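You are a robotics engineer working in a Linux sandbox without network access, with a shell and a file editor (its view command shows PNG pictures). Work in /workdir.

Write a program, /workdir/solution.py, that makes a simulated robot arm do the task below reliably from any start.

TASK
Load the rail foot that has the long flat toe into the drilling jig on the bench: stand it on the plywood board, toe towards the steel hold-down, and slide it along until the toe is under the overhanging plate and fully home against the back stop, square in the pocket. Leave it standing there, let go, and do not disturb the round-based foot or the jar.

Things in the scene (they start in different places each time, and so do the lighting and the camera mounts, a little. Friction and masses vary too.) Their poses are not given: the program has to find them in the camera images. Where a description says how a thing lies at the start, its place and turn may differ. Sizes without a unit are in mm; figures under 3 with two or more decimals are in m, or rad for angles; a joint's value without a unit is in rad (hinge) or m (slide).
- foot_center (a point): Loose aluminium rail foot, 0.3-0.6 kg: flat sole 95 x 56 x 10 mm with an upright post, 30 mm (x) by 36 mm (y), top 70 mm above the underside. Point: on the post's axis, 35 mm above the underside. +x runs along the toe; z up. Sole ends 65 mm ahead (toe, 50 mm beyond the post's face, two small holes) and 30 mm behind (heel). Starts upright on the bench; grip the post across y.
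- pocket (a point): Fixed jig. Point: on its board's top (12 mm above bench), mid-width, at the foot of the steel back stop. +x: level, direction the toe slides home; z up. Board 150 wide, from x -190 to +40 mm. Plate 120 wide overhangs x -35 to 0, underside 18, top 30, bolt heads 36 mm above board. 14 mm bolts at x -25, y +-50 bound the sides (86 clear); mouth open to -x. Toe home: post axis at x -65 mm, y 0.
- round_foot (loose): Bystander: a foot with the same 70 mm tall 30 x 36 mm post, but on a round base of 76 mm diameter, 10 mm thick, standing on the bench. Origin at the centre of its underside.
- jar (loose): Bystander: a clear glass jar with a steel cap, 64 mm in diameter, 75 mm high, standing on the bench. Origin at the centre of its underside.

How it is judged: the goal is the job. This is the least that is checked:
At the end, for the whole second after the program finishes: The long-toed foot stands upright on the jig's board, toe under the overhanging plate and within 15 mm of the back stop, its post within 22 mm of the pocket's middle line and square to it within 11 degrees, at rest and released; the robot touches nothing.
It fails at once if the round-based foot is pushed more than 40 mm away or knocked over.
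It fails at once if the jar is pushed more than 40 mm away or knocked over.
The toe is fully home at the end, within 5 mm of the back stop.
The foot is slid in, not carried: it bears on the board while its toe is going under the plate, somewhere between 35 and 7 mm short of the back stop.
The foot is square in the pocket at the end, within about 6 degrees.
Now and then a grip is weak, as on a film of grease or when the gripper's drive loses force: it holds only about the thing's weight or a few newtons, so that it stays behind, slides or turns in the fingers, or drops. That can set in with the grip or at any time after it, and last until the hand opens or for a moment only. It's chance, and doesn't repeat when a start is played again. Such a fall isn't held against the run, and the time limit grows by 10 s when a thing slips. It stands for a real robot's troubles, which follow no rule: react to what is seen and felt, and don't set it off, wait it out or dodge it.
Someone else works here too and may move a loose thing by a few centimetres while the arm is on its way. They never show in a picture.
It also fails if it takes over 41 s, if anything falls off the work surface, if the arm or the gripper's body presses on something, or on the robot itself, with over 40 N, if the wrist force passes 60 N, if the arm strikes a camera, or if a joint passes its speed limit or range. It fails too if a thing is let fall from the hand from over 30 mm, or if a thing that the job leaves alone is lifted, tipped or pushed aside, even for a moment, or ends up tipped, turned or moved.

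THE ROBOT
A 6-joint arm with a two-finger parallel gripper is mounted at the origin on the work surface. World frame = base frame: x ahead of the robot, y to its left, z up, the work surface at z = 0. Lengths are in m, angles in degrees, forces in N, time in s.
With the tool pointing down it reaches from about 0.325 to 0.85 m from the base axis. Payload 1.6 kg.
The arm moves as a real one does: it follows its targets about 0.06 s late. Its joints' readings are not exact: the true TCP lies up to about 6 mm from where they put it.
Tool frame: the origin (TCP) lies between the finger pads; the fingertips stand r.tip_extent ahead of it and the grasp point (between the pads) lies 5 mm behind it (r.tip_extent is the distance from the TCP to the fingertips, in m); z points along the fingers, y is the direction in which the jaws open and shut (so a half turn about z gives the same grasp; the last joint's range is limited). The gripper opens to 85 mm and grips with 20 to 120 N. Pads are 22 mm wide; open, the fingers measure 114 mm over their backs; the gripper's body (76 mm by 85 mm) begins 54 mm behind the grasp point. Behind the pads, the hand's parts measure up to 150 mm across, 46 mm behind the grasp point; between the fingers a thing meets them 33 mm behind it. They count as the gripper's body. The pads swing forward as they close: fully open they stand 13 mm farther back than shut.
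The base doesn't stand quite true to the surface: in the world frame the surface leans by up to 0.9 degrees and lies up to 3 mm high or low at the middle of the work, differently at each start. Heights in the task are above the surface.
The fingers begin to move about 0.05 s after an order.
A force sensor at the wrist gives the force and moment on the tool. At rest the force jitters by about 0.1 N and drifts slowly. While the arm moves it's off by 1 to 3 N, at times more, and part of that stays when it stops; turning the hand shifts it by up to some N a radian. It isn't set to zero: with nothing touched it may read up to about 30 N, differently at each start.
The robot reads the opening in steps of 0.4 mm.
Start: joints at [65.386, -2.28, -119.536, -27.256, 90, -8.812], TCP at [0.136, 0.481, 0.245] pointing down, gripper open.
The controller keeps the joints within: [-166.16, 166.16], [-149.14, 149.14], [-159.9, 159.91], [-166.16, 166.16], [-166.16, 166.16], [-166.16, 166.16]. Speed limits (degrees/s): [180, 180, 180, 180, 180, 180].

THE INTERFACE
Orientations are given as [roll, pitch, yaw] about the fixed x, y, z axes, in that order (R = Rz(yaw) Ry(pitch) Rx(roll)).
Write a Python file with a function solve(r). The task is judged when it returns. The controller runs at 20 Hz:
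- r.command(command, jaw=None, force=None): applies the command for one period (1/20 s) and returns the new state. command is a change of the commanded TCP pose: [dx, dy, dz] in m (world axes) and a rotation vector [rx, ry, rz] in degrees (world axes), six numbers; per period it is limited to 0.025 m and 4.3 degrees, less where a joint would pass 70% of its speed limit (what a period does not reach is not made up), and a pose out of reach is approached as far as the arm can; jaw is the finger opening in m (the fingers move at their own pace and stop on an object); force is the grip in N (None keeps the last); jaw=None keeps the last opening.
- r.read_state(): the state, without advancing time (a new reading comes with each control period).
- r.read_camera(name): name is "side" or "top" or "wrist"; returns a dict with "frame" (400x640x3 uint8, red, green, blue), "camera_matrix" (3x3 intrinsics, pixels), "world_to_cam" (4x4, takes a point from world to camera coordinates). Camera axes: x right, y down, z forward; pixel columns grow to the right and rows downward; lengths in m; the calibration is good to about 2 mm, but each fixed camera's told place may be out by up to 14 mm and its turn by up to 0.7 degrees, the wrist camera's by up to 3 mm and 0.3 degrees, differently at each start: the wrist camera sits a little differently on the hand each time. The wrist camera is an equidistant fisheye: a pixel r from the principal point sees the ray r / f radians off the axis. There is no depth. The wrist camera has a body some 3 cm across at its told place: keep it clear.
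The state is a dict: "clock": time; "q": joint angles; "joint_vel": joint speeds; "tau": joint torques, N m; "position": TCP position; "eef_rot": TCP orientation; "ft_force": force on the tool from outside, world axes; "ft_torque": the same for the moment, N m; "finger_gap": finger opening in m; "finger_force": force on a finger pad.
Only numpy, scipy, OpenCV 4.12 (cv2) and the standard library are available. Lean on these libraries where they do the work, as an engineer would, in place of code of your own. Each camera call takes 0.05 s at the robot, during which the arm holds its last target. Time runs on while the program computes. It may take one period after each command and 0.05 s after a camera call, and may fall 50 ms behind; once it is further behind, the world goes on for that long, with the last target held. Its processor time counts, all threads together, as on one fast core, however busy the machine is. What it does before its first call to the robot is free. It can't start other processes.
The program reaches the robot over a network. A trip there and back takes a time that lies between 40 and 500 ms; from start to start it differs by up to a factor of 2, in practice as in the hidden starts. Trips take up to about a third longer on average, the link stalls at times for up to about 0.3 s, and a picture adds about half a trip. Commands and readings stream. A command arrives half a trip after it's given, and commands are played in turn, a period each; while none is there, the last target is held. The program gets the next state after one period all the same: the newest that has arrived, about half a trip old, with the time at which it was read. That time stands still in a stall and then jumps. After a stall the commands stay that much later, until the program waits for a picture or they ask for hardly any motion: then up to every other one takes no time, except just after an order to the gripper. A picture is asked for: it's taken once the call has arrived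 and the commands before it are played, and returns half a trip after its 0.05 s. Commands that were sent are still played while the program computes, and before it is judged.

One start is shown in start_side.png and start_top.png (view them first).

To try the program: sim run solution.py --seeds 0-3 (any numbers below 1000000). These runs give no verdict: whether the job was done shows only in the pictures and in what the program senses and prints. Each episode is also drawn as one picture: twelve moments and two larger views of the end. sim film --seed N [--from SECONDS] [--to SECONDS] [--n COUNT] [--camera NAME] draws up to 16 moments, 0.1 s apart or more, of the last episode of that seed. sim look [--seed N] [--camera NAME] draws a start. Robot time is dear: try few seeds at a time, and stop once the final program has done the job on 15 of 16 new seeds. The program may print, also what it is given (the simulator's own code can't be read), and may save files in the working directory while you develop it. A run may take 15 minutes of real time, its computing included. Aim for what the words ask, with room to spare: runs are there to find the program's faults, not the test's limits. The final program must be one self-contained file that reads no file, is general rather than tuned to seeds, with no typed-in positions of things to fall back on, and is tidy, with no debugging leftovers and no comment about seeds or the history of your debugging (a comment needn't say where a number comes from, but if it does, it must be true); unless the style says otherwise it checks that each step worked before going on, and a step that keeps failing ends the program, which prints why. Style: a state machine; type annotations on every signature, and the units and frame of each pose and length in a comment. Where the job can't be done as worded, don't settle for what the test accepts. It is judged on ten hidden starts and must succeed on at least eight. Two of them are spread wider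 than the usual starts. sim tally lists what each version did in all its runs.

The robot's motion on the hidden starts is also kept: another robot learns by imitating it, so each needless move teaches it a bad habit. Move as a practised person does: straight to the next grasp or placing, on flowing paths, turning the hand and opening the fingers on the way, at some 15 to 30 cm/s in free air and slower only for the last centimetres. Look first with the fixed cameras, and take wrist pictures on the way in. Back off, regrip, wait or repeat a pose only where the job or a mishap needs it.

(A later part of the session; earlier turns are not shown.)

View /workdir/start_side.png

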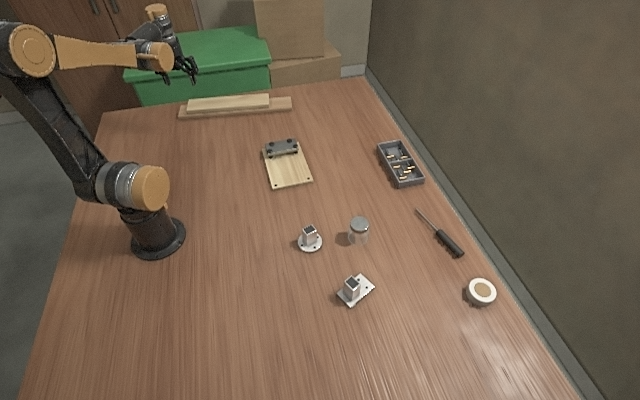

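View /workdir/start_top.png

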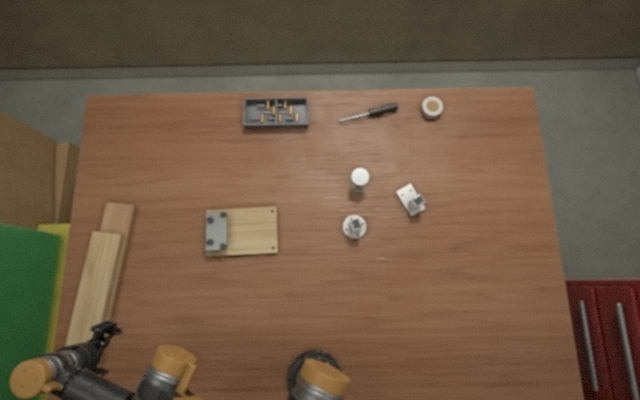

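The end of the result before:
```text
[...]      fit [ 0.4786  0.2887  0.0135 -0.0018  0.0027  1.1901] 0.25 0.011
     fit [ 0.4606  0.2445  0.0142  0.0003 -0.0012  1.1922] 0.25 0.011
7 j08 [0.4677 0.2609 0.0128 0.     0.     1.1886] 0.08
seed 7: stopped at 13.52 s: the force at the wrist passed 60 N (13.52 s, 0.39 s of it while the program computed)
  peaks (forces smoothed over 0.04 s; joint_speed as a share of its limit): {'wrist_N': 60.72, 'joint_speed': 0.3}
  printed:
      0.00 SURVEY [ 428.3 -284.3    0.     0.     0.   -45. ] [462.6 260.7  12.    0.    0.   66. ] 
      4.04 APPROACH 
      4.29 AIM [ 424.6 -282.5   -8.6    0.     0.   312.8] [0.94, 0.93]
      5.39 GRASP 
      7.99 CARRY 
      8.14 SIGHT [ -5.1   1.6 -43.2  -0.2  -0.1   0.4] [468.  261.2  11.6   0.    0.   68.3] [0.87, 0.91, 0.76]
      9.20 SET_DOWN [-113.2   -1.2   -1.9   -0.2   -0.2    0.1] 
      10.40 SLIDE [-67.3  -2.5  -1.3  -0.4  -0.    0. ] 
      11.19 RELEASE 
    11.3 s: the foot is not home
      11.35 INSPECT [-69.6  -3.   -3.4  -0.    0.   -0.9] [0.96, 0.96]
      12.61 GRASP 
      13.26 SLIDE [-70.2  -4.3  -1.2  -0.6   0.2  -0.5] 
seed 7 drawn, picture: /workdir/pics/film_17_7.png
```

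```bash
cd /workdir; cat > dev/show.py <<'EOF'
import sys,pickle; sys.path.insert(0,'.')
import numpy as np, solution as S
np.set_printoptions(suppress=True,precision=2,linewidth=200)
d=pickle.load(open(f'data/{sys.argv[1]}.pkl','rb')); t0,t1=map(float,sys.argv[2:4])
J=S.frame(d['shots'][-1]['jig']); R=J[:3,:3]
for tag,c,jaw,st,tg in d['log']:
    if t0<=st['clock']<=t1: print(f"{st['clock']:.2f} {tag:8}",'cmd',(tg[:3]-J[:3,3])@R*1e3,'meas',(st['position']-J[:3,3])@R*1e3,'F',st['ft_force']@R,'M',st['ft_torque']@R,round(st['finger_gap']*1e3,1),round(st['finger_force'],1))
EOF
python3 dev/show.py a_7 4.9 5.8;python3 dev/show.py a_7 7.9 14
```

View /workdir/pics/film_17_7.png

```text
4.90 GRASP    cmd [-522.42 -163.84   38.78] meas [-521.95 -166.09   50.41] F [-9.06 -1.03  0.52] M [-0.03  0.18 -0.11] 61.8 0.0
4.95 GRASP    cmd [-522.42 -163.84   31.53] meas [-521.93 -166.     41.79] F [-8.35 -1.91  0.65] M [-0.04  0.18 -0.11] 61.8 0.0
4.99 GRASP    cmd [-522.42 -163.84   26.25] meas [-521.87 -165.84   35.25] F [-7.17 -1.83  1.02] M [-0.06  0.18 -0.13] 61.8 0.0
5.05 GRASP    cmd [-522.42 -163.84   23.17] meas [-521.78 -165.57   28.04] F [-7.36 -1.32 -1.06] M [-0.02  0.18 -0.09] 61.8 0.0
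5.09 GRASP    cmd [-522.42 -163.84   21.95] meas [-521.76 -165.47   24.74] F [-7.29 -1.59 -0.24] M [-0.07  0.17 -0.11] 61.8 0.0
5.15 GRASP    cmd [-522.42 -163.84   21.81] meas [-521.9  -165.33   22.53] F [-8.27 -2.1  -0.27] M [-0.03  0.17 -0.08] 61.8 0.0
5.19 GRASP    cmd [-522.42 -163.84   21.81] meas [-522.01 -165.34   22.24] F [-8.07 -1.76  0.24] M [-0.06  0.16 -0.13] 59.6 0.0
5.24 GRASP    cmd [-522.42 -163.84   21.81] meas [-522.14 -165.4    22.35] F [-7.86 -1.74  0.62] M [-0.07  0.19 -0.1 ] 52.4 0.0
5.30 GRASP    cmd [-522.42 -163.84   21.81] meas [-522.2  -165.23   22.26] F [-8.28 -1.62  0.38] M [-0.02  0.2  -0.13] 43.7 0.0
5.34 GRASP    cmd [-522.42 -163.84   21.81] meas [-523.04 -164.83   22.23] F [-15.95   0.32  -0.54] M [ 0.2   0.79 -0.12] 37.7 0.0
5.39 GRASP    cmd [-522.42 -163.84   21.81] meas [-523.33 -165.14   22.56] F [-6.64 -1.05  2.83] M [-0.01 -0.28 -0.11] 35.1 84.2
5.44 CARRY    cmd [-522.42 -163.84   21.81] meas [-523.37 -165.15   22.57] F [-8.67 -1.4   4.86] M [ 0.01  0.15 -0.1 ] 35.1 84.3
5.48 CARRY    cmd [-522.42 -163.84   21.98] meas [-523.37 -165.16   22.57] F [-8.56 -1.03  5.13] M [ 0.1  0.1 -0.1] 35.1 84.3
5.54 CARRY    cmd [-522.42 -163.84   23.48] meas [-523.37 -165.15   22.57] F [-8.62 -1.95  4.34] M [-0.06  0.13 -0.1 ] 35.1 84.3
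5.59 CARRY    cmd [-522.42 -163.84   27.35] meas [-523.13 -164.46   22.65] F [-7.68 -3.16 -4.27] M [-0.31  0.21 -0.1 ] 35.1 83.4
5.64 CARRY    cmd [-522.42 -163.84   34.17] meas [-522.59 -163.08   24.06] F [-7.56 -2.11 -6.82] M [-0.01  0.13 -0.1 ] 35.1 83.3
5.69 CARRY    cmd [-522.42 -163.84   43.92] meas [-522.33 -162.57   29.03] F [-8.21 -3.06 -7.5 ] M [-0.11  0.16 -0.11] 35.1 83.3
5.74 CARRY    cmd [-522.42 -163.84   56.01] meas [-522.15 -162.13   37.15] F [-8.34 -1.57 -5.39] M [-0.13  0.17 -0.12] 35.1 83.3
5.79 CARRY    cmd [-522.42 -163.84   69.36] meas [-521.87 -161.51   47.64] F [-8.57 -0.82 -5.51] M [ 0.    0.17 -0.11] 35.1 83.3
7.95 CARRY    cmd [-119.48    9.34   98.45] meas [-121.52    6.56  106.75] F [-2.21 -1.05 -4.38] M [ 0.15 -0.05  0.01] 35.1 83.3
7.99 CARRY    cmd [-119.39    9.51   95.72] meas [-120.84    8.98  100.57] F [-3.16 -1.69 -3.38] M [ 0.06 -0.03  0.01] 35.1 83.3
8.19 SET_DOWN cmd [-120.27    9.45   94.97] meas [-120.19    9.32   95.12] F [-3.54 -2.67 -3.99] M [-0.05  0.09  0.  ] 35.1 83.3
8.24 SET_DOWN cmd [-120.      9.16   94.75] meas [-120.15    9.27   95.16] F [-3.83 -2.75 -3.86] M [-0.06  0.11  0.  ] 35.1 83.3
8.30 SET_DOWN cmd [-118.11    7.12   92.97] meas [-119.85    8.93   94.64] F [-4.53 -1.65 -3.52] M [ 0.07  0.2  -0.01] 35.1 83.3
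8.35 SET_DOWN cmd [-115.06    3.84   88.73] meas [-118.27    6.8    93.04] F [-4.39 -2.88 -4.43] M [ 0.06  0.18 -0.  ] 35.1 83.3
8.39 SET_DOWN cmd [-112.01    0.55   82.28] meas [-116.01    3.88   90.28] F [-3.75 -1.6  -3.8 ] M [0.01 0.15 0.03] 35.1 83.3
8.45 SET_DOWN cmd [-110.12   -1.49   74.83] meas [-112.35    0.03   83.69] F [-1.94 -3.17 -3.19] M [-0.12  0.04 -0.01] 35.1 83.3
8.50 SET_DOWN cmd [-109.85   -1.78   67.36] meas [-110.06   -1.76   76.36] F [-2.18 -3.51 -3.65] M [-0.15  0.02 -0.01] 35.1 83.2
8.54 SET_DOWN cmd [-109.85   -1.78   59.9 ] meas [-109.3    -2.48   70.09] F [-2.85 -1.07 -4.99] M [-0.05  0.06 -0.01] 35.1 83.3
8.59 SET_DOWN cmd [-109.85   -1.78   53.45] meas [-108.82   -3.2    63.09] F [-1.95 -2.87 -2.81] M [-0.1   0.05  0.01] 35.1 83.3
8.64 SET_DOWN cmd [-109.85   -1.78   49.22] meas [-108.91   -3.09   56.26] F [-2.39 -3.13 -4.74] M [-0.04  0.07  0.01] 35.1 83.3
8.69 SET_DOWN cmd [-109.85   -1.78   46.68] meas [-109.19   -2.87   51.1 ] F [-3.4  -3.08 -5.83] M [-0.04  0.09  0.  ] 35.1 83.3
8.73 SET_DOWN cmd [-109.85   -1.78   45.72] meas [-109.32   -2.93   48.43] F [-3.66 -3.03 -5.31] M [-0.07  0.04  0.  ] 35.1 83.3
8.80 SET_DOWN cmd [-109.85   -1.78   44.97] meas [-109.44   -3.27   46.73] F [-3.87 -2.83 -4.01] M [-0.06  0.09 -0.01] 35.1 83.3
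8.84 SET_DOWN cmd [-109.85   -1.78   44.22] meas [-109.39   -3.46   46.28] F [-3.61 -3.03 -3.88] M [-0.07  0.09  0.01] 35.1 83.3
8.89 SET_DOWN cmd [-109.85   -1.78   43.47] meas [-109.3    -3.43   45.66] F [-3.48 -3.17 -4.09] M [-0.07  0.08 -0.  ] 35.1 83.3
8.94 SET_DOWN cmd [-109.85   -1.78   42.72] meas [-109.12   -3.16   44.91] F [-3.69 -2.67 -3.71] M [-0.06  0.11 -0.  ] 35.1 83.3
9.00 SET_DOWN cmd [-109.85   -1.78   41.97] meas [-108.69   -2.66   43.95] F [-2.93 -3.01 -4.15] M [-0.04  0.08  0.01] 35.1 83.3
9.04 SET_DOWN cmd [-109.85   -1.78   41.22] meas [-108.45   -2.42   43.27] F [-3.19 -2.73 -3.82] M [-0.02  0.08  0.  ] 35.1 83.3
9.09 SET_DOWN cmd [-109.85   -1.78   40.47] meas [-108.5    -2.36   42.44] F [-3.26 -2.86 -4.22] M [-0.04  0.09  0.  ] 35.1 83.3
9.14 SET_DOWN cmd [-109.85   -1.78   39.72] meas [-108.53   -2.35   41.66] F [-4.72 -2.47 -1.39] M [0.03 0.14 0.  ] 35.1 83.6
9.20 SET_DOWN cmd [-109.85   -1.78   38.97] meas [-108.23   -2.78   41.37] F [-5.78 -1.17  4.05] M [0.17 0.07 0.06] 35.1 84.1
9.24 SLIDE    cmd [-109.85   -1.78   38.22] meas [-108.03   -3.09   41.17] F [-6.84 -0.38  8.3 ] M [0.29 0.08 0.09] 35.1 84.5
9.30 SLIDE    cmd [-108.6    -1.78   38.25] meas [-107.85   -3.54   40.9 ] F [-8.26  1.24 15.02] M [ 0.67 -0.01  0.21] 35.1 85.2
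9.34 SLIDE    cmd [-106.1    -1.78   38.37] meas [-107.73   -3.82   40.8 ] F [-9.51  2.36 16.94] M [0.92 0.01 0.25] 35.1 85.6
9.40 SLIDE    cmd [-102.6    -1.78   38.63] meas [-106.2    -4.62   41.07] F [-9.4  -0.98 13.09] M [0.39 0.25 0.08] 35.1 85.1
9.43 SLIDE    cmd [-99.1   -1.78  38.92] meas [-104.43   -4.89   41.23] F [-8.45 -2.57  9.99] M [0.04 0.21 0.03] 35.1 85.0
9.49 SLIDE    cmd [-95.6   -1.78  39.13] meas [-100.59   -4.83   41.32] F [-8.3  -2.7   8.98] M [-0.01  0.2  -0.  ] 35.1 84.8
9.54 SLIDE    cmd [-92.1   -1.78  39.29] meas [-97.18  -4.7   41.39] F [-6.95 -3.2   7.73] M [-0.01  0.25 -0.01] 35.1 84.7
9.59 SLIDE    cmd [-88.6   -1.78  39.42] meas [-93.73  -4.6   41.45] F [-6.81 -2.04  7.03] M [-0.05  0.24 -0.  ] 35.1 84.6
9.63 SLIDE    cmd [-85.1   -1.78  39.53] meas [-90.84  -4.54  41.5 ] F [-6.82 -2.46  7.51] M [-0.07  0.25  0.01] 35.1 84.5
9.69 SLIDE    cmd [-81.6   -1.78  39.63] meas [-86.78  -4.46  41.55] F [-6.85 -2.75  6.63] M [-0.09  0.25 -0.  ] 35.1 84.5
9.75 SLIDE    cmd [-78.1   -1.78  39.73] meas [-82.71  -4.4   41.6 ] F [-7.23 -3.12  5.69] M [-0.09  0.23 -0.01] 35.1 84.5
9.79 SLIDE    cmd [-74.85  -1.78  39.82] meas [-79.81  -4.37  41.64] F [-6.33 -2.54  5.86] M [-0.09  0.21 -0.01] 35.1 84.4
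9.84 SLIDE    cmd [-72.25  -1.78  39.89] meas [-76.48  -4.32  41.69] F [-5.99 -2.66  5.74] M [-0.1   0.19 -0.  ] 35.1 84.4
9.89 SLIDE    cmd [-70.17  -1.78  39.96] meas [-73.6   -4.26  41.72] F [-6.16 -3.37  5.27] M [-0.1   0.17 -0.03] 35.1 84.4
9.95 SLIDE    cmd [-68.51  -1.78  40.03] meas [-70.95  -4.21  41.76] F [-6.72 -3.32  5.57] M [-0.13  0.17 -0.01] 35.1 84.3
9.99 SLIDE    cmd [-67.18  -1.78  40.09] meas [-69.41  -4.16  41.76] F [-6.02 -3.2   5.51] M [-0.13  0.17 -0.01] 35.1 84.4
10.05 SLIDE    cmd [-66.11  -1.78  40.15] meas [-67.69  -4.11  41.8 ] F [-6.24 -2.75  4.85] M [-0.14  0.18 -0.04] 35.1 84.3
10.09 SLIDE    cmd [-65.26  -1.78  40.22] meas [-66.71  -4.06  41.8 ] F [-6.55 -2.93  5.33] M [-0.16  0.17 -0.02] 35.1 84.4
10.14 SLIDE    cmd [-64.51  -1.78  40.27] meas [-65.73  -4.01  41.83] F [-6.34 -2.79  5.09] M [-0.16  0.18 -0.02] 35.1 84.3
10.20 SLIDE    cmd [-63.76  -1.78  40.33] meas [-64.78  -3.96  41.84] F [-6.6  -2.62  4.99] M [-0.19  0.17 -0.02] 35.1 84.4
10.24 SLIDE    cmd [-63.01  -1.78  40.39] meas [-64.15  -3.91  41.85] F [-6.33 -2.76  5.3 ] M [-0.2   0.17 -0.02] 35.1 84.4
10.29 SLIDE    cmd [-62.26  -1.78  40.44] meas [-63.37  -3.86  41.87] F [-6.2  -2.51  5.42] M [-0.21  0.17 -0.03] 35.1 84.4
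10.34 SLIDE    cmd [-61.51  -1.78  40.5 ] meas [-62.58  -3.81  41.88] F [-6.59 -2.48  5.03] M [-0.21  0.13 -0.03] 35.1 84.4
10.40 SLIDE    cmd [-60.76  -1.78  40.56] meas [-62.14  -4.    41.91] F [-15.36  -1.17  11.71] M [0.2  1.59 0.19] 35.1 84.8
10.45 RELEASE  cmd [-60.01  -1.78  40.62] meas [-62.06  -4.11  41.89] F [-21.59   1.63  17.9 ] M [0.82 2.66 0.44] 35.1 85.7
10.48 RELEASE  cmd [-60.01  -1.78  40.62] meas [-62.02  -4.18  41.88] F [-25.98   3.92  21.89] M [1.31 3.33 0.58] 35.1 86.2
10.55 RELEASE  cmd [-60.01  -1.78  40.62] meas [-61.11  -3.38  41.44] F [-4.25 -2.91  1.56] M [-0.07  0.08  0.  ] 38.8 0.0
10.60 RELEASE  cmd [-60.01  -1.78  40.62] meas [-59.66  -2.23  41.23] F [-3.96 -2.98  0.8 ] M [-0.08  0.08 -0.02] 46.0 0.0
10.64 RELEASE  cmd [-60.01  -1.78  40.62] meas [-58.99  -1.63  41.15] F [-3.2  -2.07  0.99] M [-0.01  0.06  0.02] 52.0 0.0
10.70 RELEASE  cmd [-60.01  -1.78  40.84] meas [-58.84  -1.59  41.11] F [-3.55 -2.46  0.62] M [-0.05  0.09  0.02] 60.7 0.0
10.75 RELEASE  cmd [-60.01  -1.78  42.76] meas [-58.83  -1.51  41.01] F [-3.38 -2.82  0.49] M [-0.07  0.07  0.01] 61.8 0.0
10.80 RELEASE  cmd [-60.01  -1.78  47.57] meas [-59.3   -1.01  41.49] F [-3.71 -2.1  -1.19] M [-0.05  0.08  0.01] 61.8 0.0
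10.84 RELEASE  cmd [-60.01  -1.78  55.68] meas [-59.66  -0.91  44.23] F [-3.26 -1.9   0.28] M [-0.06  0.05  0.01] 61.8 0.0
10.90 RELEASE  cmd [-60.01  -1.78  66.54] meas [-60.17  -1.33  52.09] F [-3.43 -1.96 -1.38] M [-0.06  0.08 -0.01] 61.8 0.0
10.95 RELEASE  cmd [-60.01  -1.78  78.81] meas [-60.58  -1.9   62.18] F [-3.62 -3.87 -2.12] M [-0.05  0.08  0.01] 61.8 0.0
11.00 RELEASE  cmd [-60.01  -1.78  91.08] meas [-59.94  -1.87  74.28] F [-1.83 -4.28 -0.15] M [-0.07  0.1  -0.01] 61.8 0.0
11.05 RELEASE  cmd [-60.01  -1.78 101.94] meas [-59.53  -2.08  86.93] F [-1.68 -2.32  0.9 ] M [-0.08  0.1   0.01] 61.8 0.0
11.10 RELEASE  cmd [-60.01  -1.78 110.04] meas [-58.83  -1.98  98.61] F [-2.78 -2.55 -0.64] M [-0.06  0.09  0.  ] 61.8 0.0
11.15 RELEASE  cmd [-60.01  -1.78 114.86] meas [-58.62  -2.26 107.91] F [-3.72 -1.93  0.08] M [-0.07  0.09 -0.  ] 61.8 0.0
11.19 RELEASE  cmd [-60.01  -1.78 116.78] meas [-58.58  -2.42 113.16] F [-3.17 -1.4   1.83] M [-0.06  0.08  0.02] 61.8 0.0
11.37 GRASP    cmd [-58.69  -1.6  116.85] meas [-58.7   -1.59 116.84] F [-3.49 -2.78  0.19] M [-0.05  0.08 -0.01] 61.8 0.0
11.37 GRASP    cmd [-59.3   -1.71 116.7 ] meas [-58.7   -1.59 116.84] F [-3.49 -2.78  0.19] M [-0.05  0.08 -0.01] 61.8 0.0
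11.37 GRASP    cmd [-62.64  -2.32 115.4 ] meas [-58.7   -1.59 116.84] F [-3.49 -2.78  0.19] M [-0.05  0.08 -0.01] 61.8 0.0
11.37 GRASP    cmd [-65.99  -2.94 112.12] meas [-58.7   -1.59 116.84] F [-3.49 -2.78  0.19] M [-0.05  0.08 -0.01] 61.8 0.0
11.37 GRASP    cmd [-66.6   -3.05 106.58] meas [-58.7   -1.59 116.84] F [-3.49 -2.78  0.19] M [-0.05  0.08 -0.01] 61.8 0.0
11.65 GRASP    cmd [-66.6   -3.05  99.12] meas [-58.84  -1.78 117.16] F [-3.47 -2.93  0.28] M [-0.05  0.07  0.01] 61.8 0.0
11.71 GRASP    cmd [-66.6   -3.05  90.63] meas [-58.95  -1.93 117.28] F [-3.5  -2.48  0.45] M [-0.05  0.08 -0.  ] 61.8 0.0
11.75 GRASP    cmd [-66.6   -3.05  82.03] meas [-59.32  -2.35 117.46] F [-3.16 -2.52  0.35] M [-0.03  0.   -0.02] 61.8 0.0
11.80 GRASP    cmd [-66.6   -3.05  73.44] meas [-61.44  -3.46 117.14] F [-3.71 -3.    0.3 ] M [-0.08  0.03 -0.01] 61.8 0.0
11.85 GRASP    cmd [-66.6   -3.05  64.85] meas [-64.5   -4.5  115.31] F [-3.61 -2.85  0.95] M [-0.02  0.1  -0.  ] 61.8 0.0
11.90 GRASP    cmd [-66.6   -3.05  56.35] meas [-66.66  -5.57 110.79] F [-2.83 -1.24  2.06] M [-0.03  0.1  -0.  ] 61.8 0.0
11.93 GRASP    cmd [-66.6   -3.05  48.9 ] meas [-67.09  -5.88 107.63] F [-3.61 -3.95  1.87] M [-0.06  0.09 -0.01] 61.8 0.0
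11.93 GRASP    cmd [-66.6   -3.05  43.36] meas [-67.09  -5.88 107.63] F [-3.61 -3.95  1.87] M [-0.06  0.09 -0.01] 61.8 0.0
12.05 GRASP    cmd [-66.6   -3.05  40.08] meas [-67.61  -5.91  86.93] F [-2.48 -1.63  0.03] M [-0.06  0.08 -0.  ] 61.8 0.0
12.10 GRASP    cmd [-66.6   -3.05  38.78] meas [-67.43  -5.65  78.19] F [-3.17 -2.51  0.06] M [-0.05  0.07 -0.01] 61.8 0.0
12.15 GRASP    cmd [-66.6   -3.05  38.62] meas [-67.1   -5.32  69.53] F [-3.21 -2.02  0.64] M [-0.04  0.07 -0.01] 61.8 0.0
12.21 GRASP    cmd [-66.6   -3.05  38.62] meas [-66.76  -4.94  59.58] F [-2.58 -3.39  1.43] M [-0.05  0.1   0.  ] 61.8 0.0
12.25 GRASP    cmd [-66.6   -3.05  38.62] meas [-67.1   -4.99  53.1 ] F [-3.36 -3.39  0.59] M [-0.05  0.07  0.  ] 61.8 0.0
12.30 GRASP    cmd [-66.6   -3.05  38.62] meas [-67.08  -4.72  46.84] F [-3.32 -2.97 -0.67] M [-0.06  0.08 -0.  ] 61.8 0.0
12.36 GRASP    cmd [-66.6   -3.05  38.62] meas [-67.21  -4.7   42.34] F [-3.72 -3.09 -0.73] M [-0.04  0.08 -0.01] 61.8 0.0
12.40 GRASP    cmd [-66.6   -3.05  38.62] meas [-67.35  -4.89  40.88] F [-3.52 -2.6  -0.1 ] M [-0.06  0.09  0.  ] 61.8 0.0
12.45 GRASP    cmd [-66.6   -3.05  38.62] meas [-67.45  -5.16  40.42] F [-3.79 -2.69  0.47] M [-0.07  0.09  0.  ] 58.4 0.0
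12.50 GRASP    cmd [-66.6   -3.05  38.62] meas [-67.41  -5.26  40.43] F [-3.7  -2.56  0.57] M [-0.06  0.07 -0.  ] 51.3 0.0
12.56 GRASP    cmd [-66.6   -3.05  38.62] meas [-67.31  -5.08  40.37] F [-3.77 -2.75  0.33] M [-0.07  0.07  0.  ] 42.6 0.0
12.61 GRASP    cmd [-66.6   -3.05  38.62] meas [-67.04  -4.89  40.51] F [-14.36   5.07  25.25] M [2.42 1.86 0.25] 35.4 54.1
12.65 SLIDE    cmd [-66.6   -3.05  38.62] meas [-67.08  -5.09  40.68] F [-7.75 -0.17 11.38] M [0.83 0.66 0.16] 35.1 80.7
12.71 SLIDE    cmd [-66.6   -2.38  38.62] meas [-67.13  -5.22  40.64] F [-5.41  1.16  9.27] M [1.15 0.37 0.15] 35.1 80.7
12.75 SLIDE    cmd [-66.6   -0.67  38.62] meas [-67.12  -5.2   40.65] F [-6.67 -0.85  8.76] M [0.67 0.61 0.06] 35.1 80.5
12.81 SLIDE    cmd [-66.6    0.    38.62] meas [-67.13  -5.22  40.65] F [-5.81 -0.32  8.45] M [0.81 0.47 0.12] 35.1 80.6
12.85 SLIDE    cmd [-65.85   0.    38.68] meas [-67.12  -5.21  40.65] F [-6.5  -0.74  8.42] M [0.69 0.58 0.11] 35.1 80.5
12.91 SLIDE    cmd [-65.1    0.    38.73] meas [-67.12  -5.22  40.65] F [-6.32 -0.67  8.52] M [0.72 0.56 0.12] 35.1 80.5
12.95 SLIDE    cmd [-64.35  -0.    38.77] meas [-67.13  -5.21  40.65] F [-6.05 -0.92  8.51] M [0.68 0.53 0.1 ] 35.1 80.5
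13.00 SLIDE    cmd [-63.6   -0.    38.82] meas [-67.16  -5.15  40.68] F [-2.13 -4.37  6.27] M [-0.11 -0.12 -0.01] 35.1 80.3
13.06 SLIDE    cmd [-62.85   0.    38.87] meas [-67.33  -4.54  40.73] F [-2.87 -5.65  7.7 ] M [-0.45 -0.24 -0.08] 35.1 80.3
13.10 SLIDE    cmd [-62.1    0.    38.88] meas [-67.41  -4.13  40.75] F [-3.17 -6.07  8.3 ] M [-0.54 -0.19 -0.1 ] 35.1 80.4
13.16 SLIDE    cmd [-61.35   0.    38.91] meas [-67.3   -3.99  40.77] F [-6.23 -6.51  9.66] M [-0.56  0.28 -0.06] 35.1 80.5
13.20 SLIDE    cmd [-60.6    0.    38.95] meas [-67.19  -3.9   40.79] F [-9.64 -5.48 10.56] M [-0.25  0.84 -0.15] 35.1 80.5
13.26 SLIDE    cmd [-59.85  -0.    39.03] meas [-67.13  -3.92  40.79] F [-16.17  -2.57  16.33] M [ 0.43  1.87 -0.06] 35.1 81.4
13.30 RELEASE  cmd [-59.1   -0.    39.12] meas [-67.08  -3.95  40.78] F [-21.57  -0.11  21.28] M [ 1.06  2.71 -0.02] 35.1 82.0
13.36 RELEASE  cmd [-59.1   -0.    39.12] meas [-67.01  -4.    40.77] F [-29.    3.7  28.2] M [ 1.95  3.84 -0.05] 35.1 82.8
13.40 RELEASE  cmd [-59.1   -0.    39.12] meas [-66.97  -4.03  40.76] F [-34.34   6.68  32.97] M [ 2.61  4.66 -0.08] 35.1 83.4
13.45 RELEASE  cmd [-59.1   -0.    39.12] meas [-66.92  -4.09  40.76] F [-40.16   9.45  38.8 ] M [ 3.35  5.61 -0.13] 35.1 84.1
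```

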